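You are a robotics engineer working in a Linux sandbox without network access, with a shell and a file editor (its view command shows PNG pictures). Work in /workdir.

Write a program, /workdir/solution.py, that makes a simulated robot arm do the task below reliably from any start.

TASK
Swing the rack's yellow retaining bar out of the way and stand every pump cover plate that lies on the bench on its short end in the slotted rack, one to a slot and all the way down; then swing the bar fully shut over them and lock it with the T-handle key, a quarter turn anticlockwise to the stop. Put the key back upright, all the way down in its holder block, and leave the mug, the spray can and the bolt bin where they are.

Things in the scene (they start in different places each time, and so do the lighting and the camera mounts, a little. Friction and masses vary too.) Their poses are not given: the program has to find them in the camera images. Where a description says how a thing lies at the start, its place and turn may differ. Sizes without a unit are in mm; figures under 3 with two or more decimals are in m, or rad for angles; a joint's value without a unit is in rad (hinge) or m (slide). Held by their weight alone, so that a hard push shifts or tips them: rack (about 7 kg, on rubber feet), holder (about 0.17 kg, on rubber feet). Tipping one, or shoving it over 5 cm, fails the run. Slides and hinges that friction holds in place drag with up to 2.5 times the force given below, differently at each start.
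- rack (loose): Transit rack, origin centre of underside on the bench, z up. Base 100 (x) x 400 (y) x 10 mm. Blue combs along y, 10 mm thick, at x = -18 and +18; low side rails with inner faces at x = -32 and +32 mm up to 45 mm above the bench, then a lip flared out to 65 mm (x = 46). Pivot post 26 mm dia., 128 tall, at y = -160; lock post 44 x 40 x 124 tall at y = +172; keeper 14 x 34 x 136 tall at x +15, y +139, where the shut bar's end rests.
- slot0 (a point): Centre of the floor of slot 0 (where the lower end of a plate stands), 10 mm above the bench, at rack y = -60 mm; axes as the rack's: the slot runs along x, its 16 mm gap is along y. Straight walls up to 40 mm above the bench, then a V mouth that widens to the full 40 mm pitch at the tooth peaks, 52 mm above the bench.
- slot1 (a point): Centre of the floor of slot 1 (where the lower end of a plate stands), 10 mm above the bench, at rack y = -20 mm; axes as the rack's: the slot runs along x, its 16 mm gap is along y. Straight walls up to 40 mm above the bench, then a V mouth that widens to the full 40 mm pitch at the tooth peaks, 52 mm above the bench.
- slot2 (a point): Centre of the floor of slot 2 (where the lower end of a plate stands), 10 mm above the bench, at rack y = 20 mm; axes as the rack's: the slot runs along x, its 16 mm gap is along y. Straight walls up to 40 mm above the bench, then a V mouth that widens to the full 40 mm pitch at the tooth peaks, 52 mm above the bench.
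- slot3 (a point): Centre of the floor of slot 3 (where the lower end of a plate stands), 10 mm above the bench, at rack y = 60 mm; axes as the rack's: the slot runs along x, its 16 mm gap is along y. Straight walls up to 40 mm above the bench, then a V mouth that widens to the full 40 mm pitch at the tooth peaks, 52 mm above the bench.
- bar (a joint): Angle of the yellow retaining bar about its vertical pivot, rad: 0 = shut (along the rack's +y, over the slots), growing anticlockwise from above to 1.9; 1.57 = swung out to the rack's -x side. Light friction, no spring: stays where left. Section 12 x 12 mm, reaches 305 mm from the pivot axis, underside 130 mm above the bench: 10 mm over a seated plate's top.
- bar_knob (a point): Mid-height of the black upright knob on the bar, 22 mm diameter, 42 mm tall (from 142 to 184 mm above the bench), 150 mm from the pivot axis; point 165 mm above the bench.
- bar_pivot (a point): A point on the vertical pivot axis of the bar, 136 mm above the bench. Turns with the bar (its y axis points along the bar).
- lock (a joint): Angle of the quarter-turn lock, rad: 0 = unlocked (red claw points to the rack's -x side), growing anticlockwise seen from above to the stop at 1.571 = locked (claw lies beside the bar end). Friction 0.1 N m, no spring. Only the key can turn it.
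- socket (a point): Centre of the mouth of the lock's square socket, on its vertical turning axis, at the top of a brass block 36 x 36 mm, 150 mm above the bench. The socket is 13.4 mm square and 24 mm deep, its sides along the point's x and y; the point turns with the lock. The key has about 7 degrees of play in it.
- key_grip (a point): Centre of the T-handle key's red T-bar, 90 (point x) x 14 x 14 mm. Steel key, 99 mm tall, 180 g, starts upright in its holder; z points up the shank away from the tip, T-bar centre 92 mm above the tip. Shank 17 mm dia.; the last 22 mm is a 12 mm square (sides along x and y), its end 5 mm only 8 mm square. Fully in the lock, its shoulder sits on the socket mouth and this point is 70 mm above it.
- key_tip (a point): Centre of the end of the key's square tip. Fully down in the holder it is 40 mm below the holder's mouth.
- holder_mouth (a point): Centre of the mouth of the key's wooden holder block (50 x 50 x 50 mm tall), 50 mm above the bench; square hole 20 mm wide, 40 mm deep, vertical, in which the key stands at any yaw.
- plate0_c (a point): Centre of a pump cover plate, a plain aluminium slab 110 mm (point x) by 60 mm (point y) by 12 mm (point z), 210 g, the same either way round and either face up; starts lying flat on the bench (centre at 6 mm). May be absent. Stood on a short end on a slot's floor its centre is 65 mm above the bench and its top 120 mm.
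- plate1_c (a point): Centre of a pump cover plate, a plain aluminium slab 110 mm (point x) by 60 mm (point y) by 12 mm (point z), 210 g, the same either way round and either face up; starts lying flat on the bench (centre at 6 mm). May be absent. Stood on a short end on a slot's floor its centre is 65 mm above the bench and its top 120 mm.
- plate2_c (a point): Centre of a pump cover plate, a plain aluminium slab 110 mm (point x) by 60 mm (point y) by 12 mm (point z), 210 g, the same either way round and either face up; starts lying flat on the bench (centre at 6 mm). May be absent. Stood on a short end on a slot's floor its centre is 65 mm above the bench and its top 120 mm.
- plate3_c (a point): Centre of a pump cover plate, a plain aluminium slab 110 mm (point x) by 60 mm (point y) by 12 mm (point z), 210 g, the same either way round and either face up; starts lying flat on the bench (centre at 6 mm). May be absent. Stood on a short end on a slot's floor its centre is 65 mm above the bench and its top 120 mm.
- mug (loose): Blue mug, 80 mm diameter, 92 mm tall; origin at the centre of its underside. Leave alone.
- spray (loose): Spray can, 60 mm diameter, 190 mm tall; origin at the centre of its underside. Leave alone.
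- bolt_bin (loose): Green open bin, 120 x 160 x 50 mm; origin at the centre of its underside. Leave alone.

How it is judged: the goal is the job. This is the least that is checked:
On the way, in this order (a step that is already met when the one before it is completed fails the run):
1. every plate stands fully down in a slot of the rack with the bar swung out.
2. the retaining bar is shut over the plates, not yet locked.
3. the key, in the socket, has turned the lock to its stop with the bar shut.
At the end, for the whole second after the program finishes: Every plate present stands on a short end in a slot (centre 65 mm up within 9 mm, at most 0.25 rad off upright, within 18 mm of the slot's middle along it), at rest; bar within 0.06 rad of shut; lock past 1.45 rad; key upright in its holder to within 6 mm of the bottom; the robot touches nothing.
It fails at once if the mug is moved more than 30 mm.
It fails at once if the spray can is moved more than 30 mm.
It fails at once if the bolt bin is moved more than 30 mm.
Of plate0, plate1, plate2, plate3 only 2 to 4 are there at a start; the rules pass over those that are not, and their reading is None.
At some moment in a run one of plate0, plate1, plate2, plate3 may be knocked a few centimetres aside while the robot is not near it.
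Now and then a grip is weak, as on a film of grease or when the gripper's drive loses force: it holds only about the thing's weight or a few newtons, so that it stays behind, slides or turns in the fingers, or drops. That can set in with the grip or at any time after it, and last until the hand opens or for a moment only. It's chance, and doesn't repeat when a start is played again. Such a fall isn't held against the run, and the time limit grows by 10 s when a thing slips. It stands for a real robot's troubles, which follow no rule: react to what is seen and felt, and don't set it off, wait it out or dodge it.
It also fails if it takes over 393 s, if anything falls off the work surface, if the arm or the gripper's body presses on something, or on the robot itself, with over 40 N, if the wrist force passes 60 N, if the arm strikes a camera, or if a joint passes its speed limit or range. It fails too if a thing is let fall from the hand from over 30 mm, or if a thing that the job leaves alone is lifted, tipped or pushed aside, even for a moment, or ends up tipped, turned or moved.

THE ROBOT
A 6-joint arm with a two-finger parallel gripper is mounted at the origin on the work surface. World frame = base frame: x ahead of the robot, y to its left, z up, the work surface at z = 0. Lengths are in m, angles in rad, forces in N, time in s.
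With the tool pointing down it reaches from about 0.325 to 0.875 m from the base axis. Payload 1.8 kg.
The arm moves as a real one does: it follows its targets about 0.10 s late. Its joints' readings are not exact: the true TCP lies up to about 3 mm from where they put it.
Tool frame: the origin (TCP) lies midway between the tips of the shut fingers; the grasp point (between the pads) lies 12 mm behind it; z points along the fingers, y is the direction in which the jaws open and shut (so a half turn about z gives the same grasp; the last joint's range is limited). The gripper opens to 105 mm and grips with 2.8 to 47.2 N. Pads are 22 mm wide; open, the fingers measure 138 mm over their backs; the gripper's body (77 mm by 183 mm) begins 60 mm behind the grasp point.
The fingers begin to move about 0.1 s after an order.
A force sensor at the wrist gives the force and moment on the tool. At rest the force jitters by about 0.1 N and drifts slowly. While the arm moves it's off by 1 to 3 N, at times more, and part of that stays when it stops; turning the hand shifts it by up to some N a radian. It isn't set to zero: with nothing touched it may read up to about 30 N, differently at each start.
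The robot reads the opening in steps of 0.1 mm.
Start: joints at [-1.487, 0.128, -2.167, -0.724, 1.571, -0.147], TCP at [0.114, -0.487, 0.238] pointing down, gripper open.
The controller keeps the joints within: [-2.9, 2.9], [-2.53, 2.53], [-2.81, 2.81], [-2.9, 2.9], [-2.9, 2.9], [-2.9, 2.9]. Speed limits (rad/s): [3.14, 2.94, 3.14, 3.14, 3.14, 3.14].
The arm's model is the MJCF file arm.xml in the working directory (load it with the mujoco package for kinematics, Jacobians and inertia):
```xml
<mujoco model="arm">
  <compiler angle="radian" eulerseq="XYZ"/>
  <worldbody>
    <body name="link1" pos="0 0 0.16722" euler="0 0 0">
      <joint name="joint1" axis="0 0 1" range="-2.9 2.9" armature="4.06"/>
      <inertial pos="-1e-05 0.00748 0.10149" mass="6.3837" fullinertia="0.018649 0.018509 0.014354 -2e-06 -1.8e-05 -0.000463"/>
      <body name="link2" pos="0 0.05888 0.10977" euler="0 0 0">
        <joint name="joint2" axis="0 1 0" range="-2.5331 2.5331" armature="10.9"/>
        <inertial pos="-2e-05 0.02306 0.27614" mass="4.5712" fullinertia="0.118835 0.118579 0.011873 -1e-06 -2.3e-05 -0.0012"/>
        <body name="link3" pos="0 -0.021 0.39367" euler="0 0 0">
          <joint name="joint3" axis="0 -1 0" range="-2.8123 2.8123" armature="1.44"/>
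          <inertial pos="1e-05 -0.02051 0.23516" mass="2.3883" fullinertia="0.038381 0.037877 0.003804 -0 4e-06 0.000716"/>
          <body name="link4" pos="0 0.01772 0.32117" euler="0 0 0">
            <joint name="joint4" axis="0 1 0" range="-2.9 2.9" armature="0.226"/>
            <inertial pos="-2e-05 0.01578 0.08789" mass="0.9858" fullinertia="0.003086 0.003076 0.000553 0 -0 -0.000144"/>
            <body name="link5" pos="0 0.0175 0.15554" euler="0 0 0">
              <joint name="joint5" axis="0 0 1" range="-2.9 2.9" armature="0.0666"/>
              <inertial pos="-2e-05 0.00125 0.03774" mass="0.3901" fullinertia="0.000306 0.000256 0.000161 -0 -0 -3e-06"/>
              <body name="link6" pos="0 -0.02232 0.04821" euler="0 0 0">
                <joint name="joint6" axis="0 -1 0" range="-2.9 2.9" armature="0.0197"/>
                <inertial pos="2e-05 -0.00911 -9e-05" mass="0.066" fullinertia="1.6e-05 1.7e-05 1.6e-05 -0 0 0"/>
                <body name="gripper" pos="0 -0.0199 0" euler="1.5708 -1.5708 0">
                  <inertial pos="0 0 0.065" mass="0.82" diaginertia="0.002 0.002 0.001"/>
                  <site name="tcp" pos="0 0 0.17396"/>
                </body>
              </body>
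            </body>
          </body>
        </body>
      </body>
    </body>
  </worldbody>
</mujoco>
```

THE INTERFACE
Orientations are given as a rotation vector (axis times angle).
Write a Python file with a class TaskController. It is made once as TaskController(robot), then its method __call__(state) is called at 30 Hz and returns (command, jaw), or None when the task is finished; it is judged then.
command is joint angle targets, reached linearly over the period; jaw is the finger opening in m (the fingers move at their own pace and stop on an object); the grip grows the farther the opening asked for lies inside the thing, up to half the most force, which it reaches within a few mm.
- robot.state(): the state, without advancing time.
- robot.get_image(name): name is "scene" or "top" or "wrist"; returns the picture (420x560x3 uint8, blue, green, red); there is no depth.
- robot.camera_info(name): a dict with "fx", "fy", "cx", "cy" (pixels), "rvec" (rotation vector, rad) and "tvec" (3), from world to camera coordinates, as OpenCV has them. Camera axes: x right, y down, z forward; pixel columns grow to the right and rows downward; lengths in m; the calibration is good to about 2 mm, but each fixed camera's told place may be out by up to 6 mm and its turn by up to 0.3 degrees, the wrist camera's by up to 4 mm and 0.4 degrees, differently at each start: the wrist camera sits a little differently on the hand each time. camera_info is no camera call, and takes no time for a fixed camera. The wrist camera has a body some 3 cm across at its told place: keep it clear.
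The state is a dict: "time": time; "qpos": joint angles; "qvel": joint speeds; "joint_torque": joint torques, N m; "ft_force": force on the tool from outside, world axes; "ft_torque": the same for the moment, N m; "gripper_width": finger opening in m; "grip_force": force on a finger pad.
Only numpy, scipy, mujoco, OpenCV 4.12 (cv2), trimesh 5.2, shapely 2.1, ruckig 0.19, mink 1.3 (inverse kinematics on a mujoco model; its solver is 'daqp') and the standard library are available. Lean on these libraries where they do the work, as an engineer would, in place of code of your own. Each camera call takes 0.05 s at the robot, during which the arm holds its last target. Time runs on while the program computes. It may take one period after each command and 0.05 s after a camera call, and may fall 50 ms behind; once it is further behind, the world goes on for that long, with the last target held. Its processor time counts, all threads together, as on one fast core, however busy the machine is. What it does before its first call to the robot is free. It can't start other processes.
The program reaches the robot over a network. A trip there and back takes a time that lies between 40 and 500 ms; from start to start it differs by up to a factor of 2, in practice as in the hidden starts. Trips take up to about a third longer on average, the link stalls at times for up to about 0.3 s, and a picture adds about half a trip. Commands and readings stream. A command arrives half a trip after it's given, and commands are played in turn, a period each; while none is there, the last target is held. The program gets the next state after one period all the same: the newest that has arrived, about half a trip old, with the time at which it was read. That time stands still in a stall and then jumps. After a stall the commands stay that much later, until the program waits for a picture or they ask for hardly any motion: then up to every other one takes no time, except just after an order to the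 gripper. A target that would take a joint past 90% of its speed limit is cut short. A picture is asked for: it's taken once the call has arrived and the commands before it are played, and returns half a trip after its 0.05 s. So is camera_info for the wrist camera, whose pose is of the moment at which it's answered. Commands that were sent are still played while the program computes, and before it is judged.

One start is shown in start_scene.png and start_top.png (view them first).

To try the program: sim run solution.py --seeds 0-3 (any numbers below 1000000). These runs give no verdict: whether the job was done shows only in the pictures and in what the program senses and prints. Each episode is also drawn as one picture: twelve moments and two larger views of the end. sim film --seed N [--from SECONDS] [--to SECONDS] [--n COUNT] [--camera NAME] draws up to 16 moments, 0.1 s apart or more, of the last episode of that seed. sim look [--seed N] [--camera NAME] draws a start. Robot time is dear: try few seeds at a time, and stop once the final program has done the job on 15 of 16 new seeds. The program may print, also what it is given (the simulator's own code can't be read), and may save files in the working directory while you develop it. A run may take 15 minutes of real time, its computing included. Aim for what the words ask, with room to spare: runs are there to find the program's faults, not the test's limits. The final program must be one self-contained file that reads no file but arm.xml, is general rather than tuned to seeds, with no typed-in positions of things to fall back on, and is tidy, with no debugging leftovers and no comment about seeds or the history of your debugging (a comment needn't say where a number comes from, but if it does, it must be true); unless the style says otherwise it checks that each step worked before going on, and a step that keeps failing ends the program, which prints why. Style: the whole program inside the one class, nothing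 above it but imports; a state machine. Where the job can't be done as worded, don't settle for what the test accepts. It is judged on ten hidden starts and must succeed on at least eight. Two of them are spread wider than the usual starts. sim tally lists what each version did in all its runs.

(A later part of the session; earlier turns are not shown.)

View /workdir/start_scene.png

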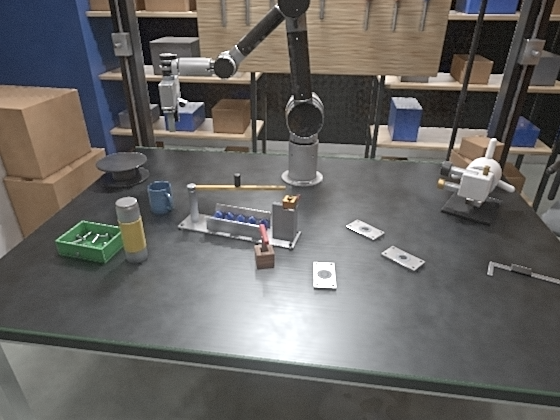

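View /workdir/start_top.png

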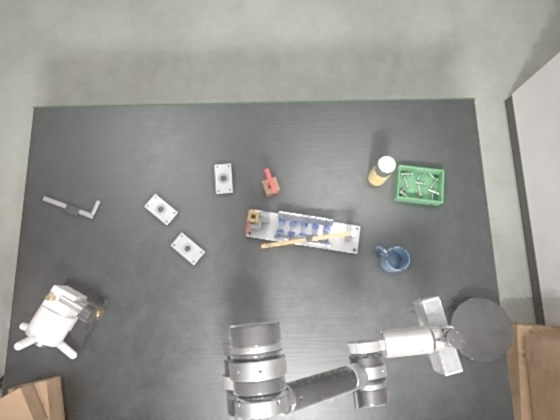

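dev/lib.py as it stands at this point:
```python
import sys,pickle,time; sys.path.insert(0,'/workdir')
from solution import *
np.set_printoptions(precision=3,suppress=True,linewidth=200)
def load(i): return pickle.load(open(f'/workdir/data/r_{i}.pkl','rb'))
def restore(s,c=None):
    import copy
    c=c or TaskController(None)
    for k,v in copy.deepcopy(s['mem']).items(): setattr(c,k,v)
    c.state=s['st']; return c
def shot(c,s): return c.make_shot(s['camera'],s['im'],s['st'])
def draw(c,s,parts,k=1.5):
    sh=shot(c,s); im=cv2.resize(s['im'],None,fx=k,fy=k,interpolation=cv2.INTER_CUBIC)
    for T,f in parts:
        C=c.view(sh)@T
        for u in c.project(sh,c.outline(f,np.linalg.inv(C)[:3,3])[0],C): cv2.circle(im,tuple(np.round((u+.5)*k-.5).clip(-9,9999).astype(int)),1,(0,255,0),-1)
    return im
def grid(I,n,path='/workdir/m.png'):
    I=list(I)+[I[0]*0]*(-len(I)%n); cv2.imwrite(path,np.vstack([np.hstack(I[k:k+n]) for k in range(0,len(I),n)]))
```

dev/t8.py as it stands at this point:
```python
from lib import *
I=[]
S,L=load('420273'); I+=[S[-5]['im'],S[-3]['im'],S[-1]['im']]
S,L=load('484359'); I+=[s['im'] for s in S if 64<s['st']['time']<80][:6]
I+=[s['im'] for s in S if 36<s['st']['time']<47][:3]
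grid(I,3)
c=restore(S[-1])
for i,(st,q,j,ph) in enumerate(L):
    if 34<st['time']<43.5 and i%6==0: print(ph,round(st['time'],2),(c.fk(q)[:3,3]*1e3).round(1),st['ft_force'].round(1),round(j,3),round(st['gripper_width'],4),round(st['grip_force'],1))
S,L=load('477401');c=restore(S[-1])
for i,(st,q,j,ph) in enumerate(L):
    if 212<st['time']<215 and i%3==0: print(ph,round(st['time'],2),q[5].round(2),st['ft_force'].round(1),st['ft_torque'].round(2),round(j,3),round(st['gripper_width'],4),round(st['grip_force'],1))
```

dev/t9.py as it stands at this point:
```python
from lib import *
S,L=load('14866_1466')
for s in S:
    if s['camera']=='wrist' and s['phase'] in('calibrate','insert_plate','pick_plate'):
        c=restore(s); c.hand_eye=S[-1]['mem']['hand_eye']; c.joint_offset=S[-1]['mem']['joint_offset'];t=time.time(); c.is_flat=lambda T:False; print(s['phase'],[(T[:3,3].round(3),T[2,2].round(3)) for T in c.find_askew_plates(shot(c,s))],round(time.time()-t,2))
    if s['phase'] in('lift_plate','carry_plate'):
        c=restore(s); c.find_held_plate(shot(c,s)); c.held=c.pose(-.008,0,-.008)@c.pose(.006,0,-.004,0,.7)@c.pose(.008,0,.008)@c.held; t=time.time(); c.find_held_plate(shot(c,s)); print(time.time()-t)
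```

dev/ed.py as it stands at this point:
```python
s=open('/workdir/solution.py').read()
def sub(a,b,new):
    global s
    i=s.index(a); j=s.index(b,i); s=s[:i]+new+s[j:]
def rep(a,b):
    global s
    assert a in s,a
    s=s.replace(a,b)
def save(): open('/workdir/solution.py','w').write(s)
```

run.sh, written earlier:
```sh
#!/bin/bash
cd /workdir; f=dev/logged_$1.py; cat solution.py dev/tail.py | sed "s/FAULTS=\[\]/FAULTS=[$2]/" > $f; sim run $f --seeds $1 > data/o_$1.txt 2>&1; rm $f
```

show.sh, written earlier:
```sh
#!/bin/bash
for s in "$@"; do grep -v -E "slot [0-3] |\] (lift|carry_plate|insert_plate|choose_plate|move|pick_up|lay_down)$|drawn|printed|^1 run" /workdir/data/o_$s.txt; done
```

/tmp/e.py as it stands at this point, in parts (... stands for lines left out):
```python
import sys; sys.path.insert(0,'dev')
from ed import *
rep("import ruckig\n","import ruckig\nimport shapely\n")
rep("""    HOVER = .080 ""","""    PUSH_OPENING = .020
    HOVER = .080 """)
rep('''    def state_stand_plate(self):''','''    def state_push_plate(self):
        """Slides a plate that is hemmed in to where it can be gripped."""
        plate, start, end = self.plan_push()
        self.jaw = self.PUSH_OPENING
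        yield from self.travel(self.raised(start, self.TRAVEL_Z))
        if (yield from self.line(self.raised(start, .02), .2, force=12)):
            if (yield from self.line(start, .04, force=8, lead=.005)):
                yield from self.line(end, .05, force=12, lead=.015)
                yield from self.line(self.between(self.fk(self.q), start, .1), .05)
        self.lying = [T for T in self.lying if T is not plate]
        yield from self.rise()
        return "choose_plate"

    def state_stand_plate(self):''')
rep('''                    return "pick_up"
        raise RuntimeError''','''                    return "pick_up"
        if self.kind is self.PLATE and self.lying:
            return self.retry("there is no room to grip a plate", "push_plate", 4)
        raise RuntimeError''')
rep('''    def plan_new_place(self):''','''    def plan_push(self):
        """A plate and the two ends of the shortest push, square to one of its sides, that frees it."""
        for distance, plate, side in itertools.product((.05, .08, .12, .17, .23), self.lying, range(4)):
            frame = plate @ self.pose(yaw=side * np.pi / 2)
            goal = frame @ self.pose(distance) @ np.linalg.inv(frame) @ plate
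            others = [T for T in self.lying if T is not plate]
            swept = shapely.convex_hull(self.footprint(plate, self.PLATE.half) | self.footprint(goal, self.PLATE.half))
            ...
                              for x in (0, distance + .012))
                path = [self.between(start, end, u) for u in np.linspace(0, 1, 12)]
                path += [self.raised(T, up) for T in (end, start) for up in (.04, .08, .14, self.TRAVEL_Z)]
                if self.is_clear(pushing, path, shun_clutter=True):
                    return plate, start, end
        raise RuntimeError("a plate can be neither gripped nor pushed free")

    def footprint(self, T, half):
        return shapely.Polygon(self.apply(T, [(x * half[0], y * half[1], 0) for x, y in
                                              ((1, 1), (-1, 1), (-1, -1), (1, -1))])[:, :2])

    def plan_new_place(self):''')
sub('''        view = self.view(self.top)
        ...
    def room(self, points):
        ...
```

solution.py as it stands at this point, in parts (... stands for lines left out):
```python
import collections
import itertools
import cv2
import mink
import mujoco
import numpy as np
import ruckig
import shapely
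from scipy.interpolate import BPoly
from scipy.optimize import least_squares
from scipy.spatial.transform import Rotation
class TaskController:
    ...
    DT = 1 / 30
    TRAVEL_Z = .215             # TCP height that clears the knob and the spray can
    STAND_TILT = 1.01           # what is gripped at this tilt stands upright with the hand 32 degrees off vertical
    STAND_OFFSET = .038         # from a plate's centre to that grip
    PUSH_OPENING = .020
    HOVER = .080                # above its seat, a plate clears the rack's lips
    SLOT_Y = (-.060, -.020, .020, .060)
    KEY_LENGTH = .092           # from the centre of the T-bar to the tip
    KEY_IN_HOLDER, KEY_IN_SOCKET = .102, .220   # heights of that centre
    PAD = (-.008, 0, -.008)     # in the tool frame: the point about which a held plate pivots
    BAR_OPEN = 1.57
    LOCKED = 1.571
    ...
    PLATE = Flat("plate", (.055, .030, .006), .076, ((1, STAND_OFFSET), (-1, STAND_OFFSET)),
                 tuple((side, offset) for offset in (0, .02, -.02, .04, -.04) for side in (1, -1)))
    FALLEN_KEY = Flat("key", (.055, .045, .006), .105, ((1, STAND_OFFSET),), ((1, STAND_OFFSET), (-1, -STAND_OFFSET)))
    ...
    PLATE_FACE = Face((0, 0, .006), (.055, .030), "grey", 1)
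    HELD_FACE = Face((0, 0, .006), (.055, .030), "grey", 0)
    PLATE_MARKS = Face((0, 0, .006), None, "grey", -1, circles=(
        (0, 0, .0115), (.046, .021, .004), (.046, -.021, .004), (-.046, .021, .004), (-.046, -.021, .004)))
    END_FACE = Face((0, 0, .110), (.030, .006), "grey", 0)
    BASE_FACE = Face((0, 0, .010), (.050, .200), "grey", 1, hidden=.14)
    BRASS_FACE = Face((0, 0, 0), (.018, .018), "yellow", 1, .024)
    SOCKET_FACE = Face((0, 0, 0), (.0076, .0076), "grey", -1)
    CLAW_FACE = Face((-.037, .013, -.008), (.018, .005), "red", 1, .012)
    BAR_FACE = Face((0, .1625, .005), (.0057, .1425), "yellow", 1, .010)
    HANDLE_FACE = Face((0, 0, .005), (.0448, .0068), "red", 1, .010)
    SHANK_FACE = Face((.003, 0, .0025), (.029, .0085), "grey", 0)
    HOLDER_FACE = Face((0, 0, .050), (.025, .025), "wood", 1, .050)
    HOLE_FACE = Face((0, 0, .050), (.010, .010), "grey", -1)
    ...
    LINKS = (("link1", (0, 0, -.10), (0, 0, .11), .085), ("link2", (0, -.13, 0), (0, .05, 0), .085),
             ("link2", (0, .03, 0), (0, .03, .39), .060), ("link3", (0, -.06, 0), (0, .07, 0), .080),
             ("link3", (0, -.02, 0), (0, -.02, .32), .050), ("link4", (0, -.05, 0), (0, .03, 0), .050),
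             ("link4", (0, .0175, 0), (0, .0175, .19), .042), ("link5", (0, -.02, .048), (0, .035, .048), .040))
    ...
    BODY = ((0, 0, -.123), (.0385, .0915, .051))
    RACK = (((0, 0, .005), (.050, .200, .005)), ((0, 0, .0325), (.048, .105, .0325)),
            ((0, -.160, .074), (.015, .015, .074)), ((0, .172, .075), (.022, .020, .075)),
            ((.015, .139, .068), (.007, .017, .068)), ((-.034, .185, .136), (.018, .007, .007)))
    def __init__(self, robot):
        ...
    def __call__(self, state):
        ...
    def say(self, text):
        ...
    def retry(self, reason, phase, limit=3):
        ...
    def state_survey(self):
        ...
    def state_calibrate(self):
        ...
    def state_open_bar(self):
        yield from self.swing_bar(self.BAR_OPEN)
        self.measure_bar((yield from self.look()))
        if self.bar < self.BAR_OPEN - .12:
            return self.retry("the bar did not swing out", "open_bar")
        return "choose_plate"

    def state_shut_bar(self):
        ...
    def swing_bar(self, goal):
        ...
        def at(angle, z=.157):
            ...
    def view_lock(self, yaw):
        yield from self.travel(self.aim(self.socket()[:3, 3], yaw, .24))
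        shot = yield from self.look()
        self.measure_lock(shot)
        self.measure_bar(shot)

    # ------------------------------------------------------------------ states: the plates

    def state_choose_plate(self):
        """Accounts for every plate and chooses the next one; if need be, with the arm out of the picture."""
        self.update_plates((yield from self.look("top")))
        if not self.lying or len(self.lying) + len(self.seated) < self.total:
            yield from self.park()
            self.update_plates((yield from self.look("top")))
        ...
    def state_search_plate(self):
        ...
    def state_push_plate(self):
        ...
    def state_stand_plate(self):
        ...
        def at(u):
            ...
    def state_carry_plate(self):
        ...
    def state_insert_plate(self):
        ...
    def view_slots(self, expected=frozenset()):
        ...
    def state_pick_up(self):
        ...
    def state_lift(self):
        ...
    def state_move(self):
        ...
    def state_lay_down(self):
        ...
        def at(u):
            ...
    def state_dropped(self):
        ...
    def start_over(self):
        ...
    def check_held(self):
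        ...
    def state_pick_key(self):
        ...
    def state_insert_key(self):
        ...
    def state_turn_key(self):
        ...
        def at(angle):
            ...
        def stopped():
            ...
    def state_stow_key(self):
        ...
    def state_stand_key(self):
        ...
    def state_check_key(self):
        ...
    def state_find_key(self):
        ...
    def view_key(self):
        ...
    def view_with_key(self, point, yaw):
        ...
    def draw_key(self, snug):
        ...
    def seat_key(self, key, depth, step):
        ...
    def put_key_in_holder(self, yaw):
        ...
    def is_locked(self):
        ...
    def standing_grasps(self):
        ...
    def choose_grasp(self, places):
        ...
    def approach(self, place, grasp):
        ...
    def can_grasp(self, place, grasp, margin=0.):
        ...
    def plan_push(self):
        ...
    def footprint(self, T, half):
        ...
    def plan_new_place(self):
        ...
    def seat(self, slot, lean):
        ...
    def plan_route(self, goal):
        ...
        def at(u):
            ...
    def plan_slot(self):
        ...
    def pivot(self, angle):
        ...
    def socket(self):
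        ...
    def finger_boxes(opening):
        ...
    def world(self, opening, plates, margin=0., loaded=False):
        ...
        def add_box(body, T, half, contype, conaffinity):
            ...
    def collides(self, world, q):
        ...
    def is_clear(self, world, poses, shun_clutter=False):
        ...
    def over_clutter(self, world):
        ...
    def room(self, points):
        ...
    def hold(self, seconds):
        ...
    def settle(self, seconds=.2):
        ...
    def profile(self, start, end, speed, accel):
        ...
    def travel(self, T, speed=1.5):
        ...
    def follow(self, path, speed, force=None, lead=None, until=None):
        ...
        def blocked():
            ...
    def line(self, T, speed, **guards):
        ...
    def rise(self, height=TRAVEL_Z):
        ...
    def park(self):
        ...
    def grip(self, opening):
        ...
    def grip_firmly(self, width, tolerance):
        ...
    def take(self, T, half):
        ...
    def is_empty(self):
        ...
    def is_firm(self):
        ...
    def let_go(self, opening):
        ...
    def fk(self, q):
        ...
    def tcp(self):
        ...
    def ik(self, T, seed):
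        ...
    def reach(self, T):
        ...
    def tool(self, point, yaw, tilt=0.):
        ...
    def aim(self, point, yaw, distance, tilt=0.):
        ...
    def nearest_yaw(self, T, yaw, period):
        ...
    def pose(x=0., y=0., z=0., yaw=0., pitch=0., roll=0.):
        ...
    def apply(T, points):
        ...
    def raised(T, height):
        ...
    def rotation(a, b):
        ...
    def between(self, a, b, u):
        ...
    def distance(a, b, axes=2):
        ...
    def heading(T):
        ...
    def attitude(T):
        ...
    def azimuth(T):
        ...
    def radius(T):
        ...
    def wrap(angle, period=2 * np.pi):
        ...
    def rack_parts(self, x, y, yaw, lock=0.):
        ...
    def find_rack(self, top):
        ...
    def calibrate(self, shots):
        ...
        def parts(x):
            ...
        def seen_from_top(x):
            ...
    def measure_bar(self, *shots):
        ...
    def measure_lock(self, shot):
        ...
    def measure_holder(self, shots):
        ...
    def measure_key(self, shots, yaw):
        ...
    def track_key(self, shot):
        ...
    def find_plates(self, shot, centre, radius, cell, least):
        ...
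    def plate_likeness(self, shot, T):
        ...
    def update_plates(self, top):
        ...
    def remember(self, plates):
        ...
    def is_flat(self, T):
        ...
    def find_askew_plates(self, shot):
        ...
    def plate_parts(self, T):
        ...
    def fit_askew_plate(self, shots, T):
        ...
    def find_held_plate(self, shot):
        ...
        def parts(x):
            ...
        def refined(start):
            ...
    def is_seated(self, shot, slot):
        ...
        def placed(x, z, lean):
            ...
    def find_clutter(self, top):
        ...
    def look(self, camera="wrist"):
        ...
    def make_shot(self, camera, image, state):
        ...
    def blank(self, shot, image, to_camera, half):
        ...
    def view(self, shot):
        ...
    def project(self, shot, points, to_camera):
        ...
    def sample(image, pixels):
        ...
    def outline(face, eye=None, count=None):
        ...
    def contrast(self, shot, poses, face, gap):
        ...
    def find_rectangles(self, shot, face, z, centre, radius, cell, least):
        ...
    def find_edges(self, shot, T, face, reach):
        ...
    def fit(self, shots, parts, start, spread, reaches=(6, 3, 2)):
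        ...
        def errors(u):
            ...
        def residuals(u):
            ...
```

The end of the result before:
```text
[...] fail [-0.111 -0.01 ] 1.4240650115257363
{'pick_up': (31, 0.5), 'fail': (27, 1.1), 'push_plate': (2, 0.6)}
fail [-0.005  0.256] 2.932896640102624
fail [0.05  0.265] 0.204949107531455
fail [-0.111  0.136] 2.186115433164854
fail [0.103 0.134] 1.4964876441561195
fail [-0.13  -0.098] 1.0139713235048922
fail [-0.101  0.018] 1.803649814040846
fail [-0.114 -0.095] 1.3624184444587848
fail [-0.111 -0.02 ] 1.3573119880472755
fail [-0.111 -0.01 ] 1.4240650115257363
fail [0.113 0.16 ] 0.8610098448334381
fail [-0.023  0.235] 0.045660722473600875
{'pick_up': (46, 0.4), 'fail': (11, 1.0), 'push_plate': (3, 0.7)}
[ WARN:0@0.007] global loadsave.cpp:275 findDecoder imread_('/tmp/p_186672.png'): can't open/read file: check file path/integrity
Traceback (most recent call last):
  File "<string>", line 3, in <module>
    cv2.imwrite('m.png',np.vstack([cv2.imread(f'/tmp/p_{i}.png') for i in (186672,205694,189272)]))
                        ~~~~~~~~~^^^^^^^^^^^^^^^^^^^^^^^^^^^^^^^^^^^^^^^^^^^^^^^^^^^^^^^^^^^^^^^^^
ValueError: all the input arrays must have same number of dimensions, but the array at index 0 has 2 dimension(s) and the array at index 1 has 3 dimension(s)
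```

```bash
cd /workdir && cat > dev/t8.py <<'EOF'
import sys; sys.path.insert(0,'dev')
from lib import *
I=[]
for i in (186672,205694,189272):
    S,L=load(i)
    first=[s for s in S if s['phase']=='calibrate'][0]
    c=restore(first); top=shot(c,S[0]); c.top=top; cl=c.find_clutter(top)
    im=S[0]['im'].copy(); im[cl==0]=(0,0,255); I.append(cv2.resize(im,None,fx=1.4,fy=1.4))
grid(I,2)
EOF
python3 dev/t8.py
```

View /workdir/m.png

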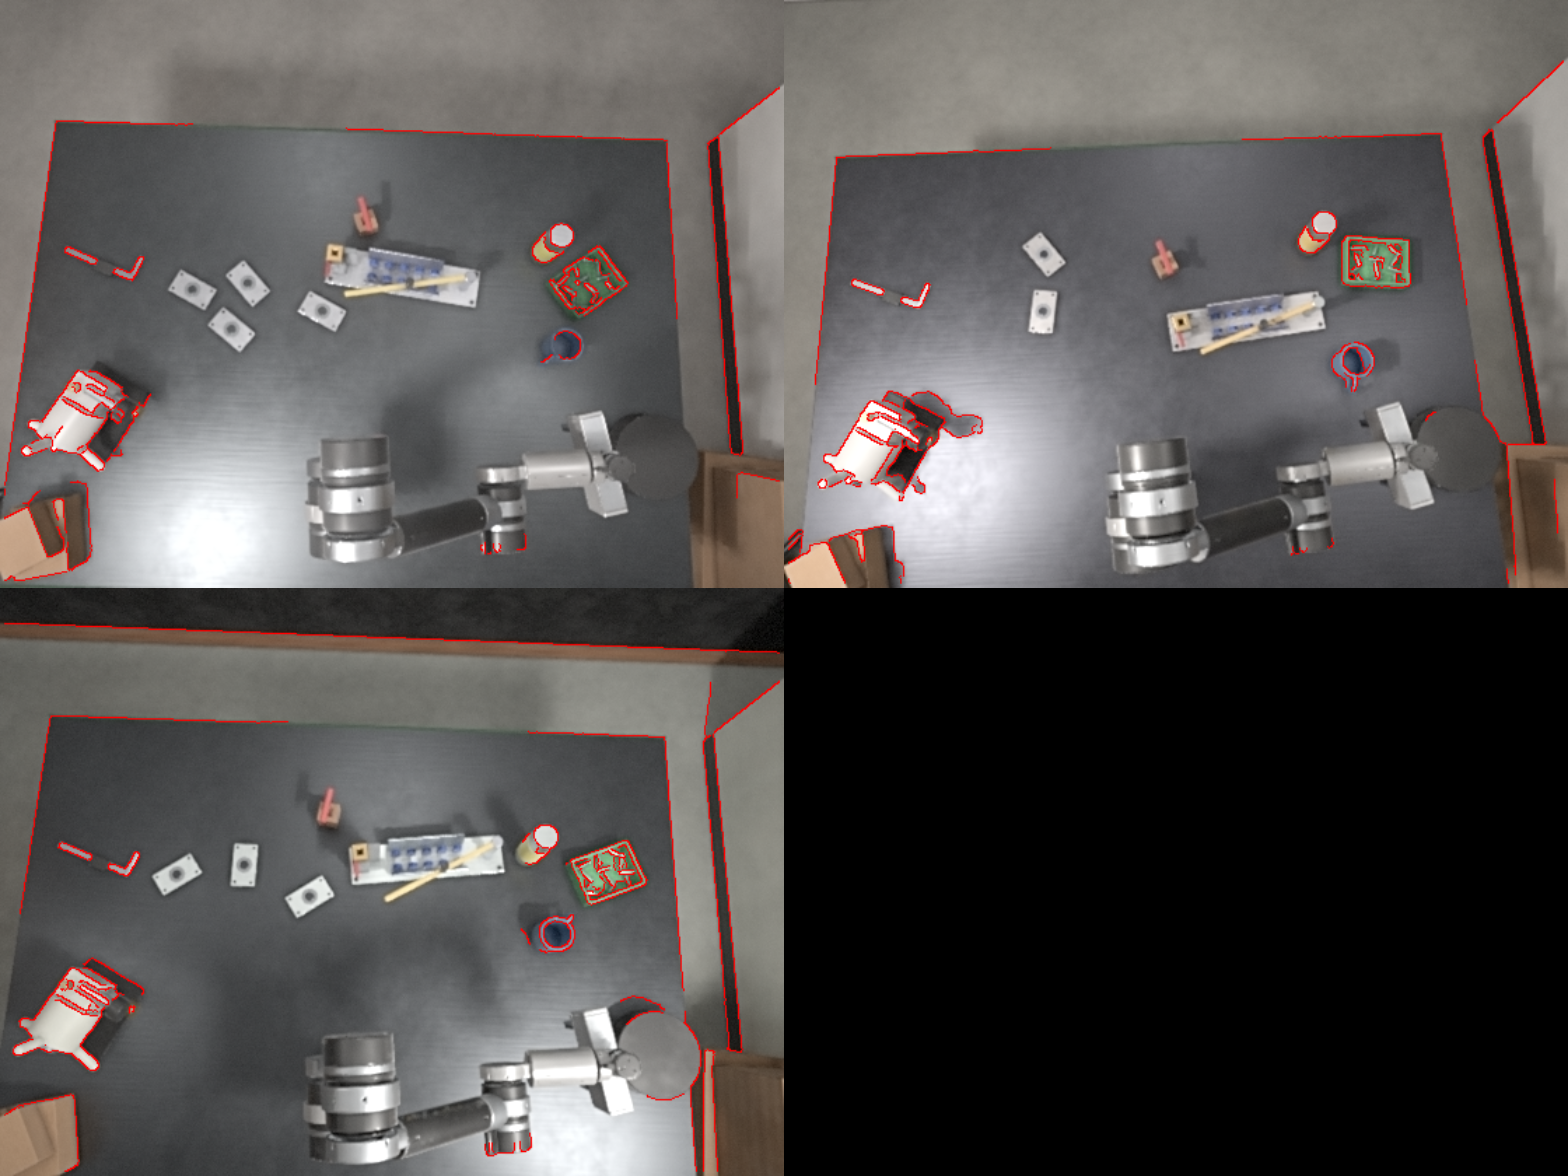

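```bash
cd /workdir && cat > dev/t9.py <<'EOF'
import sys; sys.path.insert(0,'dev')
from lib import *
import shapely
S,L=load(186672)
first=[s for s in S if s['phase']=='calibrate'][0]
c=restore(first); top=shot(c,S[0]); c.top=top; clutter=c.find_clutter(top)
last=[s for s in S if s['phase']=='choose_plate'][-1]
c=restore(last); c.top=top; c.clutter=clutter
self=c; plate=c.lying[0]
def why(world,poses):
    q=None
    for i,T in enumerate(poses):
        q = self.reach(T) if q is None else self.ik(T, q)
        if q is None: return f'ik{i}'
        if abs(q[5]) > 2.75: return f'q6_{i}'
        if not -2.68 < q[2] < -.45: return f'q3_{i}'
        if not .35 < q[4] < 2.8: return f'q5_{i}'
        if self.collides(world,q): return f'c{i}:{world[1].contact[0].geom}'
        if self.over_clutter(world): return f'clut{i}'
    return 'OK'
for distance,side in itertools.product((.05,.08,.12,.17),range(4)):
    frame = plate @ self.pose(yaw=side * np.pi / 2)
    goal = frame @ self.pose(distance) @ np.linalg.inv(frame) @ plate
    swept = shapely.convex_hull(self.footprint(plate, self.PLATE.half) | self.footprint(goal, self.PLATE.half))
    print(distance,side,swept.buffer(-.003).intersects(self.footprint(self.rack, self.RACK[0][1])), self.room(self.apply(goal, self.outline(self.PLATE_FACE)[0])).min())
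    g=self.world(self.PLATE.opening, [], .006)
    print('  ',[why(g, self.approach(goal, grip + (0,))[::-1]) for grip in self.PLATE.moving])
    pushing = self.world(self.PUSH_OPENING, [], -.002); o=[]
    for tilt, turn in itertools.product((0, .35, -.35, .6, -.6), (0, 2, 1, 3)):
        behind = self.PLATE.half[side % 2] + (self.PUSH_OPENING / 2 + .025 if turn % 2 else .022)
        start, end = (frame @ self.tool((x - behind, 0, .011 * abs(np.sin(tilt)) - .003), turn * np.pi / 2, tilt) for x in (0, distance + .012))
        path = [self.between(start, end, u) for u in np.linspace(0, 1, 12)]
        path += [self.raised(T, up) for T in (end, start) for up in (.04, .08, .14, self.TRAVEL_Z)]
        o.append(why(pushing,path))
    print('  ',o)
print(c.rack,np.linalg.inv(c.rack)@plate)
EOF
python3 dev/t9.py
```

```text
0.05 0 False 0.38343505811476836
   ['c0:[ 0 26]', 'c0:[ 0 25]', 'c0:[ 0 26]', 'c0:[ 3 23]', 'c0:[ 3 23]', 'c0:[ 0 25]', 'c0:[ 0 26]', 'c0:[ 5 24]', 'OK', 'c0:[ 0 25]']
   ['c3:[ 3 23]', 'c3:[ 3 23]', 'q6_0', 'c0:[ 5 23]', 'c0:[ 1 23]', 'c0:[ 3 23]', 'ik0', 'q3_18', 'c0:[ 3 23]', 'c0:[ 1 23]', 'q6_0', 'c0:[ 1 23]', 'c0:[ 1 23]', 'c0:[22  5]', 'ik0', 'ik0', 'c0:[22  5]', 'c0:[ 1 23]', 'ik0', 'c0:[ 1 23]']
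0.05 1 False 0.4258947584679632
   ['c0:[ 5 23]', 'c0:[ 5 23]', 'c0:[ 5 23]', 'c0:[ 5 23]', 'c0:[ 5 23]', 'c0:[ 5 23]', 'c0:[ 5 23]', 'c0:[ 5 23]', 'c0:[ 5 23]', 'c0:[ 5 23]']
   ['c0:[ 0 25]', 'c0:[ 0 25]', 'c0:[ 0 25]', 'c0:[ 0 25]', 'q6_0', 'c0:[ 0 25]', 'c0:[ 0 25]', 'c0:[ 0 25]', 'c0:[ 0 25]', 'c0:[22  3]', 'c0:[ 0 25]', 'c0:[ 0 25]', 'q6_0', 'c0:[ 0 25]', 'c0:[ 0 25]', 'c0:[ 0 25]', 'c0:[ 0 25]', 'c0:[ 0 25]', 'c0:[ 0 25]', 'c0:[ 0 25]']
0.05 2 False 0.41046187379518884
   ['c0:[ 0 26]', 'c0:[ 0 25]', 'c0:[ 0 26]', 'c0:[ 0 25]', 'c0:[ 0 26]', 'c0:[ 0 25]', 'c0:[ 0 26]', 'c0:[ 0 25]', 'c0:[ 0 26]', 'c0:[ 0 25]']
   ['c1:[ 3 23]', 'c1:[ 3 23]', 'c0:[ 5 23]', 'c0:[ 5 23]', 'c6:[ 3 23]', 'c0:[ 3 23]', 'OK', 'c0:[ 3 23]', 'c0:[ 3 23]', 'c6:[ 3 23]', 'c0:[ 3 23]', 'OK', 'c8:[ 0 25]', 'c0:[ 3 23]', 'OK', 'c0:[ 3 23]', 'c0:[ 3 23]', 'c8:[ 0 26]', 'c0:[ 3 23]', 'OK']
0.05 3 True 0.358311928674047
   ['c0:[22  3]', 'c0:[22  3]', 'c0:[22  3]', 'c0:[22  3]', 'c0:[22  3]', 'c0:[22  3]', 'c0:[22  3]', 'c0:[22  3]', 'c0:[22  3]', 'c0:[22  3]']
   ['c0:[ 5 24]', 'c8:[ 5 23]', 'c1:[ 5 23]', 'c1:[ 5 23]', 'OK', 'c0:[ 5 23]', 'c2:[ 5 23]', 'c1:[ 5 23]', 'c0:[ 3 24]', 'OK', 'c1:[ 5 23]', 'c2:[ 5 23]', 'q3_18', 'q6_0', 'c6:[ 1 23]', 'c6:[ 3 23]', 'c0:[21  3]', 'q3_18', 'c6:[ 3 23]', 'c6:[ 1 23]']
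0.08 0 False 0.35329708794174813
   ['c0:[ 3 23]', 'c0:[ 3 23]', 'c0:[ 3 23]', 'c0:[ 5 24]', 'OK', 'c0:[ 3 23]', 'c0:[ 0 26]', 'OK', 'OK', 'c0:[ 0 25]']
   ['c2:[ 3 23]', 'c2:[ 3 23]', 'q6_0', 'c0:[ 5 23]', 'c0:[ 1 23]', 'c0:[ 3 23]', 'ik0', 'q3_18', 'c0:[ 3 23]', 'c0:[ 1 23]', 'q6_0', 'c0:[ 1 23]', 'c0:[ 1 23]', 'c0:[22  5]', 'ik0', 'ik0', 'c0:[22  5]', 'c0:[ 1 23]', 'ik0', 'c0:[ 1 23]']
0.08 1 False 0.4137166492727387
   ['OK', 'OK', 'OK', 'OK', 'OK', 'OK', 'OK', 'OK', 'OK', 'OK']
   ['c0:[ 0 25]', 'c0:[ 0 25]', 'c0:[ 0 25]', 'c0:[ 0 25]', 'q6_0', 'c0:[ 0 25]', 'c0:[ 0 25]', 'c0:[ 0 25]', 'c0:[ 0 25]', 'c0:[22  3]', 'c0:[ 0 25]', 'c0:[ 0 25]', 'q6_0', 'c0:[ 0 25]', 'c0:[ 0 25]', 'c0:[ 0 25]', 'c0:[ 0 25]', 'c0:[ 0 25]', 'c0:[ 0 25]', 'c0:[ 0 25]']
0.08 2 False 0.41219002401368426
   ['c0:[ 0 26]', 'c0:[ 0 25]', 'c0:[ 1 23]', 'c0:[ 0 25]', 'c0:[ 0 26]', 'c0:[ 1 23]', 'c0:[ 1 23]', 'c0:[ 0 25]', 'c0:[ 0 26]', 'c0:[ 1 23]']
   ['c1:[ 3 23]', 'c1:[ 3 23]', 'c0:[ 5 23]', 'c0:[ 5 23]', 'c4:[ 3 23]', 'c0:[ 3 23]', 'OK', 'c0:[ 3 23]', 'c0:[ 3 23]', 'c4:[ 3 23]', 'c0:[ 3 23]', 'OK', 'c6:[ 0 25]', 'c0:[ 3 23]', 'OK', 'c0:[ 3 23]', 'c0:[ 3 23]', 'c6:[ 0 26]', 'c0:[ 3 23]', 'OK']
0.08 3 True 0.32874472737980287
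   ['c0:[22  3]', 'c0:[22  3]', 'c0:[22  3]', 'c0:[22  3]', 'c0:[22  3]', 'c0:[22  3]', 'c0:[22  3]', 'c0:[22  3]', 'c0:[22  3]', 'c0:[22  3]']
   ['c0:[ 5 24]', 'c5:[ 5 23]', 'c1:[ 5 23]', 'c1:[ 5 23]', 'c9:[ 0 25]', 'c0:[ 5 23]', 'c1:[ 5 23]', 'c1:[ 5 23]', 'c0:[ 3 24]', 'c9:[ 0 26]', 'c1:[ 5 23]', 'c1:[ 5 23]', 'c9:[ 0 25]', 'q6_0', 'c4:[ 1 23]', 'c4:[ 3 23]', 'c0:[21  3]', 'c9:[ 0 26]', 'c4:[ 3 23]', 'c4:[ 1 23]']
0.12 0 False 0.31314926818637234
   ['OK', 'OK', 'OK', 'OK', 'OK', 'c0:[ 5 24]', 'c0:[ 3 23]', 'OK', 'OK', 'c0:[ 3 23]']
   ['c2:[ 3 23]', 'c2:[ 3 23]', 'q6_0', 'c0:[ 5 23]', 'c0:[ 1 23]', 'c0:[ 3 23]', 'ik0', 'q3_18', 'c0:[ 3 23]', 'c0:[ 1 23]', 'q6_0', 'c0:[ 1 23]', 'c0:[ 1 23]', 'c0:[22  5]', 'ik0', 'ik0', 'c0:[22  5]', 'c0:[ 1 23]', 'ik0', 'c0:[ 1 23]']
0.12 1 False 0.37846570367268406
   ['OK', 'OK', 'q3_1', 'OK', 'OK', 'q3_1', 'q3_0', 'OK', 'OK', 'q3_0']
   ['c0:[ 0 25]', 'c0:[ 0 25]', 'c0:[ 0 25]', 'c0:[ 0 25]', 'q6_0', 'c0:[ 0 25]', 'c0:[ 0 25]', 'c0:[ 0 25]', 'c0:[ 0 25]', 'c0:[22  3]', 'c0:[ 0 25]', 'c0:[ 0 25]', 'q6_0', 'c0:[ 0 25]', 'c0:[ 0 25]', 'c0:[ 0 25]', 'c0:[ 0 25]', 'c0:[ 0 25]', 'c0:[ 0 25]', 'c0:[ 0 25]']
0.12 2 False 0.4211527113443982
   ['c0:[ 1 23]', 'c0:[ 1 23]', 'c0:[ 1 23]', 'c0:[ 1 23]', 'c0:[ 1 23]', 'c0:[ 1 23]', 'c0:[ 1 23]', 'c0:[ 0 25]', 'c0:[ 0 26]', 'c0:[ 1 23]']
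   ['c1:[ 3 23]', 'c1:[ 3 23]', 'c0:[ 5 23]', 'c0:[ 5 23]', 'c3:[ 3 23]', 'c0:[ 3 23]', 'OK', 'c0:[ 3 23]', 'c0:[ 3 23]', 'c3:[ 3 23]', 'c0:[ 3 23]', 'OK', 'c4:[ 0 25]', 'c0:[ 3 23]', 'OK', 'c0:[ 3 23]', 'c0:[ 3 23]', 'c4:[ 0 26]', 'c0:[ 3 23]', 'OK']
0.12 3 True 0.2893780180903446
   ['c0:[22  3]', 'c0:[22  3]', 'c0:[22  3]', 'c0:[22  3]', 'c0:[22  3]', 'c0:[22  3]', 'c0:[ 0 25]', 'c0:[22  3]', 'c0:[22  3]', 'c0:[ 0 25]']
   ['c0:[ 5 24]', 'c4:[ 5 23]', 'c1:[ 5 23]', 'c1:[ 5 23]', 'c6:[ 0 25]', 'c0:[ 5 23]', 'c1:[ 5 23]', 'c1:[ 5 23]', 'c0:[ 3 24]', 'c6:[ 0 26]', 'c1:[ 5 23]', 'c1:[ 5 23]', 'c6:[ 0 25]', 'q6_0', 'c3:[ 1 23]', 'c3:[ 3 23]', 'c0:[21  3]', 'c6:[ 0 26]', 'c3:[ 3 23]', 'c3:[ 1 23]']
0.17 0 False 0.2628276160248646
   ['OK', 'OK', 'OK', 'OK', 'OK', 'OK', 'OK', 'OK', 'OK', 'OK']
   ['c1:[ 3 23]', 'c1:[ 3 23]', 'q6_0', 'c0:[ 5 23]', 'c0:[ 1 23]', 'c0:[ 3 23]', 'ik0', 'q3_18', 'c0:[ 3 23]', 'c0:[ 1 23]', 'q6_0', 'c0:[ 1 23]', 'c0:[ 1 23]', 'c0:[22  5]', 'ik0', 'ik0', 'c0:[22  5]', 'c0:[ 1 23]', 'ik0', 'c0:[ 1 23]']
0.17 1 False 0.3344065959621318
   ['q3_0', 'q3_0', 'ik0', 'q3_0', 'q3_0', 'ik0', 'ik0', 'OK', 'OK', 'ik0']
   ['c0:[ 0 25]', 'c0:[ 0 25]', 'c0:[ 0 25]', 'c0:[ 0 25]', 'q6_0', 'c0:[ 0 25]', 'c0:[ 0 25]', 'c0:[ 0 25]', 'c0:[ 0 25]', 'c0:[22  3]', 'c0:[ 0 25]', 'c0:[ 0 25]', 'q6_0', 'c0:[ 0 25]', 'c0:[ 0 25]', 'c0:[ 0 25]', 'c0:[ 0 25]', 'c0:[ 0 25]', 'c0:[ 0 25]', 'c0:[ 0 25]']
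0.17 2 False 0.3682423549648889
   ['c0:[ 1 23]', 'c0:[ 1 23]', 'c0:[ 1 23]', 'c0:[ 1 23]', 'c0:[ 1 23]', 'c0:[ 1 23]', 'c0:[ 1 23]', 'c0:[ 1 23]', 'c0:[ 1 23]', 'c0:[ 1 23]']
   ['c1:[ 3 23]', 'c1:[ 3 23]', 'c0:[ 5 23]', 'c0:[ 5 23]', 'c2:[ 3 23]', 'c0:[ 3 23]', 'q3_14', 'c0:[ 3 23]', 'c0:[ 3 23]', 'c2:[ 3 23]', 'c0:[ 3 23]', 'q6_10', 'c3:[ 0 25]', 'c0:[ 3 23]', 'ik9', 'c0:[ 3 23]', 'c0:[ 3 23]', 'c3:[ 0 26]', 'c0:[ 3 23]', 'ik9']
0.17 3 True 0.24018423623609364
   ['c0:[ 0 25]', 'c0:[ 0 26]', 'c0:[ 0 25]', 'c0:[ 0 26]', 'c0:[ 0 25]', 'c0:[ 0 26]', 'c0:[ 0 25]', 'c0:[ 0 26]', 'c0:[ 0 25]', 'c0:[ 0 26]']
   ['c0:[ 5 24]', 'c3:[ 5 23]', 'c1:[ 5 23]', 'c1:[ 5 23]', 'c5:[ 0 25]', 'c0:[ 5 23]', 'c1:[ 5 23]', 'c1:[ 5 23]', 'c0:[ 3 24]', 'c5:[ 0 25]', 'c1:[ 5 23]', 'c1:[ 5 23]', 'c5:[ 0 25]', 'q6_0', 'c2:[ 1 23]', 'c2:[ 3 23]', 'c0:[21  3]', 'c5:[ 0 25]', 'c2:[ 3 23]', 'c2:[ 1 23]']
[[ 0.991  0.135  0.     0.538]
 [-0.135  0.991 -0.    -0.122]
 [-0.     0.     1.     0.   ]
 [ 0.     0.     0.     1.   ]] [[ 0.314 -0.949  0.    -0.087]
 [ 0.949  0.314  0.     0.191]
 [ 0.     0.     1.     0.006]
 [ 0.     0.     0.     1.   ]]
```

```bash
cd /workdir && cat > /tmp/e.py <<'EOF'
import sys; sys.path.insert(0,'dev')
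from ed import *
rep("""    PUSH_OPENING = .020\n""","")
sub('''    def state_push_plate(self):''','''    def state_stand_plate(self):''','''    def state_drag_plate(self):
        """Presses the fingertips on a plate that is hemmed in and slides it to where it can be gripped."""
        plate, start, end = self.plan_drag()
        self.jaw = .004
        yield from self.travel(self.raised(start, self.TRAVEL_Z))
        if (yield from self.line(self.raised(start, .008), .2, force=12)):
            zero = self.state["ft_force"]
            yield from self.line(self.raised(start, -.004), .01, force=6, lead=.002)
            depth = start[2, 3] - self.fk(self.q)[2, 3]
            for u in np.r_[np.zeros(20), np.linspace(0, 1, int(self.distance(start, end) / .02 / self.DT))]:
                force = self.state["ft_force"] - zero
                if np.linalg.norm(force) > 35:
                    break
                depth += 7e-5 * (12 - force[2]) * self.DT
                self.q = self.ik(self.raised(self.between(start, end, u), -depth), self.q)
                yield
        self.lying = [T for T in self.lying if T is not plate]
        yield from self.rise()
        return "choose_plate"

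''')
rep('"push_plate"','"drag_plate"')
sub('''    def plan_push(self):''','''    def footprint(''','''    def plan_drag(self):
        """A plate, and the TCP poses on top of it at the two ends of the shortest slide that frees it."""
        angles = np.arange(16) * np.pi / 8
        for distance, plate in itertools.product((.04, .06, .08, .11, .15), self.lying):
            others = [T for T in self.lying if T is not plate]
            things = [(self.rack, self.RACK[0][1]), (self.holder, (.03, .03))] + [(T, self.PLATE.half) for T in others]
            things = shapely.union_all([self.footprint(*thing) for thing in things])
            pressing, gripping = self.world(.004, others), self.world(self.PLATE.opening, others, .010)
            starts = [self.tool((*plate[:2, 3], .012 + .011 * np.sin(tilt)), yaw, tilt)
                      for tilt in (0, .3, .55) for yaw in angles]
            starts = [T for T in starts if self.is_clear(pressing, [self.raised(T, up) for up in (0, .05, .1, .2)])]
            for shift in self.pose(distance * np.cos(angles), distance * np.sin(angles)):
                goal = shift @ plate
                swept = (self.footprint(plate, self.PLATE.half) | self.footprint(goal, self.PLATE.half)).convex_hull
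                if (swept.buffer(-.003).intersects(things) or self.room(goal[None, :3, 3])[0] < .08
                        or not any(self.is_clear(gripping, self.approach(goal, grip + (0,))[::-1])
                                   for grip in self.PLATE.moving[:6])):
                    continue
                for start in starts:
                    path = [self.between(start, shift @ start, u) for u in np.linspace(0, 1, 8)]
                    if self.is_clear(pressing, path + [self.raised(path[-1], up) for up in (.05, .1, .2)], True):
                        return plate, start, path[-1]
        raise RuntimeError("a plate can be neither gripped nor dragged free")

''')
save()
EOF
python3 /tmp/e.py; sed -i 's/plan_push/plan_drag/g; s/push_plate/drag_plate/g' dev/t7.py
for i in 186672 205694 189272; do timeout 900 python3 dev/t7.py $i > /tmp/o$i 2>&1 & done; wait; cat /tmp/o186672 /tmp/o205694 /tmp/o189272; python3 -c "
import cv2,numpy as np
cv2.imwrite('m.png',np.vstack([cv2.imread(f'/tmp/p_{i}.png') for i in (186672,205694,189272)]))"
```

View /workdir/m.png

```text
drag_plate 0.534813404083252
[0.478 0.079 0.015] [0.508 0.152 0.015] (np.float64(-0.7853981633974485), np.float64(0.29999999999999993)) 0.21443963050842285
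fail [-0.13  -0.098] 1.0139713235048922
fail [-0.114 -0.095] 1.3624184444587848
{'pick_up': (50, 0.5), 'drag_plate': (8, 0.8), 'fail': (2, 1.1)}
fail [-0.104  0.245] 1.7001882315821482
fail [-0.12   0.168] 2.0321750663431457
fail [-0.083  0.251] 0.1839036292883102
fail [-0.126  0.152] 2.9112652966331036
fail [-0.13   0.132] 0.6193177345090272
fail [-0.119  0.19 ] 0.8794587418608082
fail [-0.099  0.245] 1.7722562583186656
fail [-0.111  0.136] 2.186115433164854
fail [0.103 0.134] 1.4964876441561195
fail [-0.106  0.131] 1.682722638878419
fail [-0.136  0.12 ] 0.6023058451446992
fail [-0.138  0.209] 2.5786515430846766
fail [-0.114 -0.095] 1.3624184444587848
fail [-0.133  0.133] 2.3108001036796435
fail [-0.123  0.168] 0.020719364671413058
fail [-0.114  0.2  ] 2.0998063274528525
fail [-0.081  0.19 ] 1.494319070960651
{'pick_up': (31, 0.5), 'fail': (17, 1.5), 'drag_plate': (12, 1.0)}
fail [-0.114 -0.095] 1.3624184444587848
{'pick_up': (46, 0.3), 'drag_plate': (13, 0.8), 'fail': (1, 0.8)}
```

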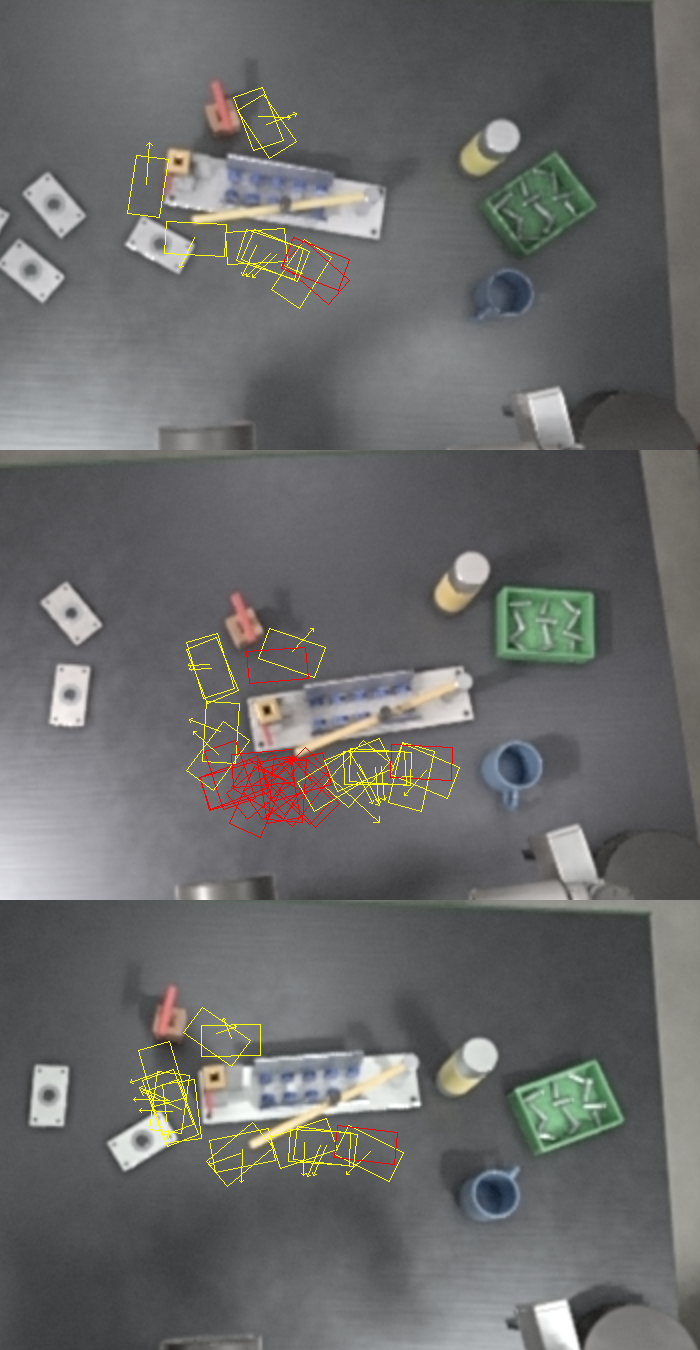

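```bash
cd /workdir && cat > dev/drag_tail.py <<'EOF'

_B2 = TaskController
class TaskController(_B2):
    nd=0
    def state_open_bar(s):
        yield
        return "choose_plate"
    def choose_grasp(s, places):
        s.nd+=1
        return "drag_plate" if s.nd<3 else "done"
    def plan_drag(s):
        p,a,b=super().plan_drag()
        if s.nd==2:
            a=s.tool((*p[:2,3],.012+.011*np.sin(.3)),s.azimuth(p)+1,.3); b=s.pose(-.05,.03)@a
        s.say(f'drag {p[:2,3].round(3)} by {(b-a)[:2,3].round(3)} {s.attitude(a)}')
        return p,a,b
EOF
cat solution.py dev/tail.py dev/drag_tail.py > dev/dragprobe.py
(dev/run.sh 10 "" & sim run dev/dragprobe.py --seeds 11-13 > data/o_drag.txt 2>&1 & wait); dev/show.sh 10 drag | grep -v -E "held|calib|holder|\] bar"
```

```text
seed 10: ran (271.89 s, 5.4 s of it while the program computed)
  peaks (forces smoothed over 0.04 s; joint_speed as a share of its limit): {'wrist_N': 22.33, 'joint_speed': 0.48}
    id 329154
    [  0.9 s] plates [([0.508, 0.283], 0.75), ([0.487, 0.427], 1.09), ([0.439, 0.086], 1.1), ([0.386, 0.318], 0.92)]
    [ 16.5 s] open_bar
    [ 28.7 s] plates [([0.506, 0.284], 0.75), ([0.484, 0.427], 1.1), ([0.384, 0.317], 0.93), ([0.478, 0.079], 1.12)]
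    [ 39.4 s] the plate has to be laid down and gripped anew
    [ 44.0 s] plates [([0.484, 0.427], 1.1), ([0.384, 0.317], 0.93), ([0.523, 0.294], -0.66), ([0.478, 0.079], 1.12)]
    [ 52.6 s] stand_plate
    [ 69.0 s] plates [([0.478, 0.079], 1.12), ([0.484, 0.427], 1.1), ([0.384, 0.317], 0.92)]
    [ 79.8 s] the plate has to be laid down and gripped anew
    [ 84.4 s] plates [([0.484, 0.427], 1.1), ([0.37, 0.306], 1.86), ([0.478, 0.079], 1.11)]
    [ 92.7 s] stand_plate
    [109.4 s] plates [([0.484, 0.426], 1.1), ([0.478, 0.079], 1.12)]
    [116.8 s] the grip is weak: gripping anew
    [121.2 s] the plate has to be laid down and gripped anew
    [125.8 s] plates [([0.449, 0.398], 1.89), ([0.478, 0.079], 1.12)]
    [134.3 s] stand_plate
    [151.4 s] plates [([0.478, 0.079], 1.12)]
    [151.4 s] there is no room to grip a plate
    [151.4 s] drag_plate
    [165.6 s] plates []
    [167.9 s] plates [([0.51, 0.15], 1.09)]
    [178.7 s] the plate has to be laid down and gripped anew
    [183.2 s] plates [([0.46, 0.136], 1.46)]
    [191.6 s] stand_plate
    [207.8 s] plates []
    [210.0 s] plates []
    [210.0 s] shut_bar
    [223.3 s] lock 0.067 0.08 1.91 [-0.21 -0.02] [0.54 1.   0.96]
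    [223.3 s] pick_key
    [227.4 s] key [ 0.6768 -0.0195  0.1042  0.3047  0.0073] [0.82] off [-0.38  0.14]
    [234.3 s] insert_key
    [241.7 s] key depth short -0.0001 [2.6 9.8 4.4] [-0.     -0.     -0.0001]
    [241.7 s] turn_key
    [247.3 s] turned 0.350 torque -0.02
    [253.5 s] stow_key
    [264.0 s] key depth short 0.0001 [1.7 9.6 6.5] [0.0001 0.     0.0001]
    [265.5 s] check_key
    [267.1 s] lock 1.573 1.58 1.88 [0.05 0.06] [1.   1.   0.62]
    [270.3 s] key [ 6.7520e-01 -1.8600e-02  1.0270e-01  1.5357e+00  1.3000e-03] [0.79] off [0.44 0.88]
    [270.3 s] done
    id 329154 trip 0.21
seed 11: ran (50.8 s, 2.5 s of it while the program computed)
  peaks (forces smoothed over 0.04 s; joint_speed as a share of its limit): {'wrist_N': 21.72, 'joint_speed': 0.48}
    id 435206
    [  1.2 s] plates [([0.631, 0.079], 0.53), ([0.487, 0.413], 1.14), ([0.483, 0.258], 2.38), ([0.42, 0.09], 0.01)]
    [ 17.8 s] open_bar
    [ 19.1 s] plates [([0.631, 0.079], 0.53), ([0.42, 0.09], 0.01), ([0.493, 0.414], 1.15), ([0.489, 0.258], 2.39)]
    [ 19.1 s] drag_plate
    [ 19.1 s] drag [0.631 0.079] by [0.04 0.  ] (np.float64(1.1780972450961724), np.float64(0.0))
    [ 31.0 s] plates [([0.42, 0.09], 0.01), ([0.541, 0.426], 1.14), ([0.489, 0.259], 2.38)]
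    [ 33.4 s] plates [([0.669, 0.079], 0.54), ([0.541, 0.426], 1.14), ([0.489, 0.259], 2.38), ([0.427, 0.091], 0.01)]
    [ 33.4 s] drag_plate
    [ 33.4 s] drag [0.669 0.079] by [-0.05  0.03] (np.float64(1.1178466966758234), np.float64(0.30000000000000004))
    [ 46.7 s] plates [([0.427, 0.091], 0.01), ([0.541, 0.426], 1.14), ([0.489, 0.259], 2.39)]
    [ 49.1 s] plates [([0.621, 0.107], 0.53), ([0.541, 0.426], 1.14), ([0.489, 0.259], 2.38), ([0.427, 0.091], 0.01)]
    [ 49.1 s] done
    id 435206 trip 0.3
seed 12: ran (50.63 s, 2.33 s of it while the program computed)
  peaks (forces smoothed over 0.04 s; joint_speed as a share of its limit): {'wrist_N': 11.81, 'joint_speed': 0.48}
    id 454499
    [  1.1 s] plates [([0.55, 0.455], 0.36), ([0.351, 0.291], 1.45)]
    [ 17.3 s] open_bar
    [ 18.2 s] plates [([0.545, 0.451], 0.39), ([0.417, 0.295], 1.46)]
    [ 18.2 s] drag_plate
    [ 18.2 s] drag [0.545 0.451] by [0.04 0.  ] (np.float64(1.5707963267948963), np.float64(0.5499999999999999))
    [ 30.2 s] plates [([0.417, 0.295], 1.46)]
    [ 32.9 s] plates [([0.579, 0.451], 0.4), ([0.417, 0.295], 1.46)]
    [ 32.9 s] drag_plate
    [ 32.9 s] drag [0.579 0.451] by [-0.05  0.03] (np.float64(1.6615983744349565), np.float64(0.3))
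    [ 46.2 s] plates [([0.417, 0.295], 1.46)]
    [ 49.0 s] plates [([0.534, 0.481], 0.39), ([0.417, 0.296], 1.46)]
    [ 49.0 s] done
    id 454499 trip 0.26
seed 13: ran (51.22 s, 2.23 s of it while the program computed)
  peaks (forces smoothed over 0.04 s; joint_speed as a share of its limit): {'wrist_N': 12.22, 'joint_speed': 0.48}
    id 399889
    [  1.1 s] plates [([0.584, 0.214], 2.63)]
    [ 16.8 s] open_bar
    [ 17.6 s] plates [([0.576, 0.211], 2.63)]
    [ 20.1 s] plates [([0.577, 0.211], 2.63), ([0.435, 0.361], 1.56)]
    [ 20.1 s] drag_plate
    [ 20.1 s] drag [0.577 0.211] by [0.04 0.  ] (np.float64(0.0), np.float64(0.0))
    [ 32.0 s] plates [([0.435, 0.361], 1.56)]
    [ 34.4 s] plates [([0.609, 0.21], 2.6), ([0.435, 0.361], 1.56)]
    [ 34.4 s] drag_plate
    [ 34.4 s] drag [0.609 0.21 ] by [-0.05  0.03] (np.float64(1.33135071768695), np.float64(0.30000000000000004))
    [ 47.2 s] plates [([0.433, 0.361], 1.53)]
    [ 49.6 s] plates [([0.563, 0.238], 2.6), ([0.435, 0.361], 1.56)]
    [ 49.6 s] done
    id 399889 trip 0.3
3 run
```

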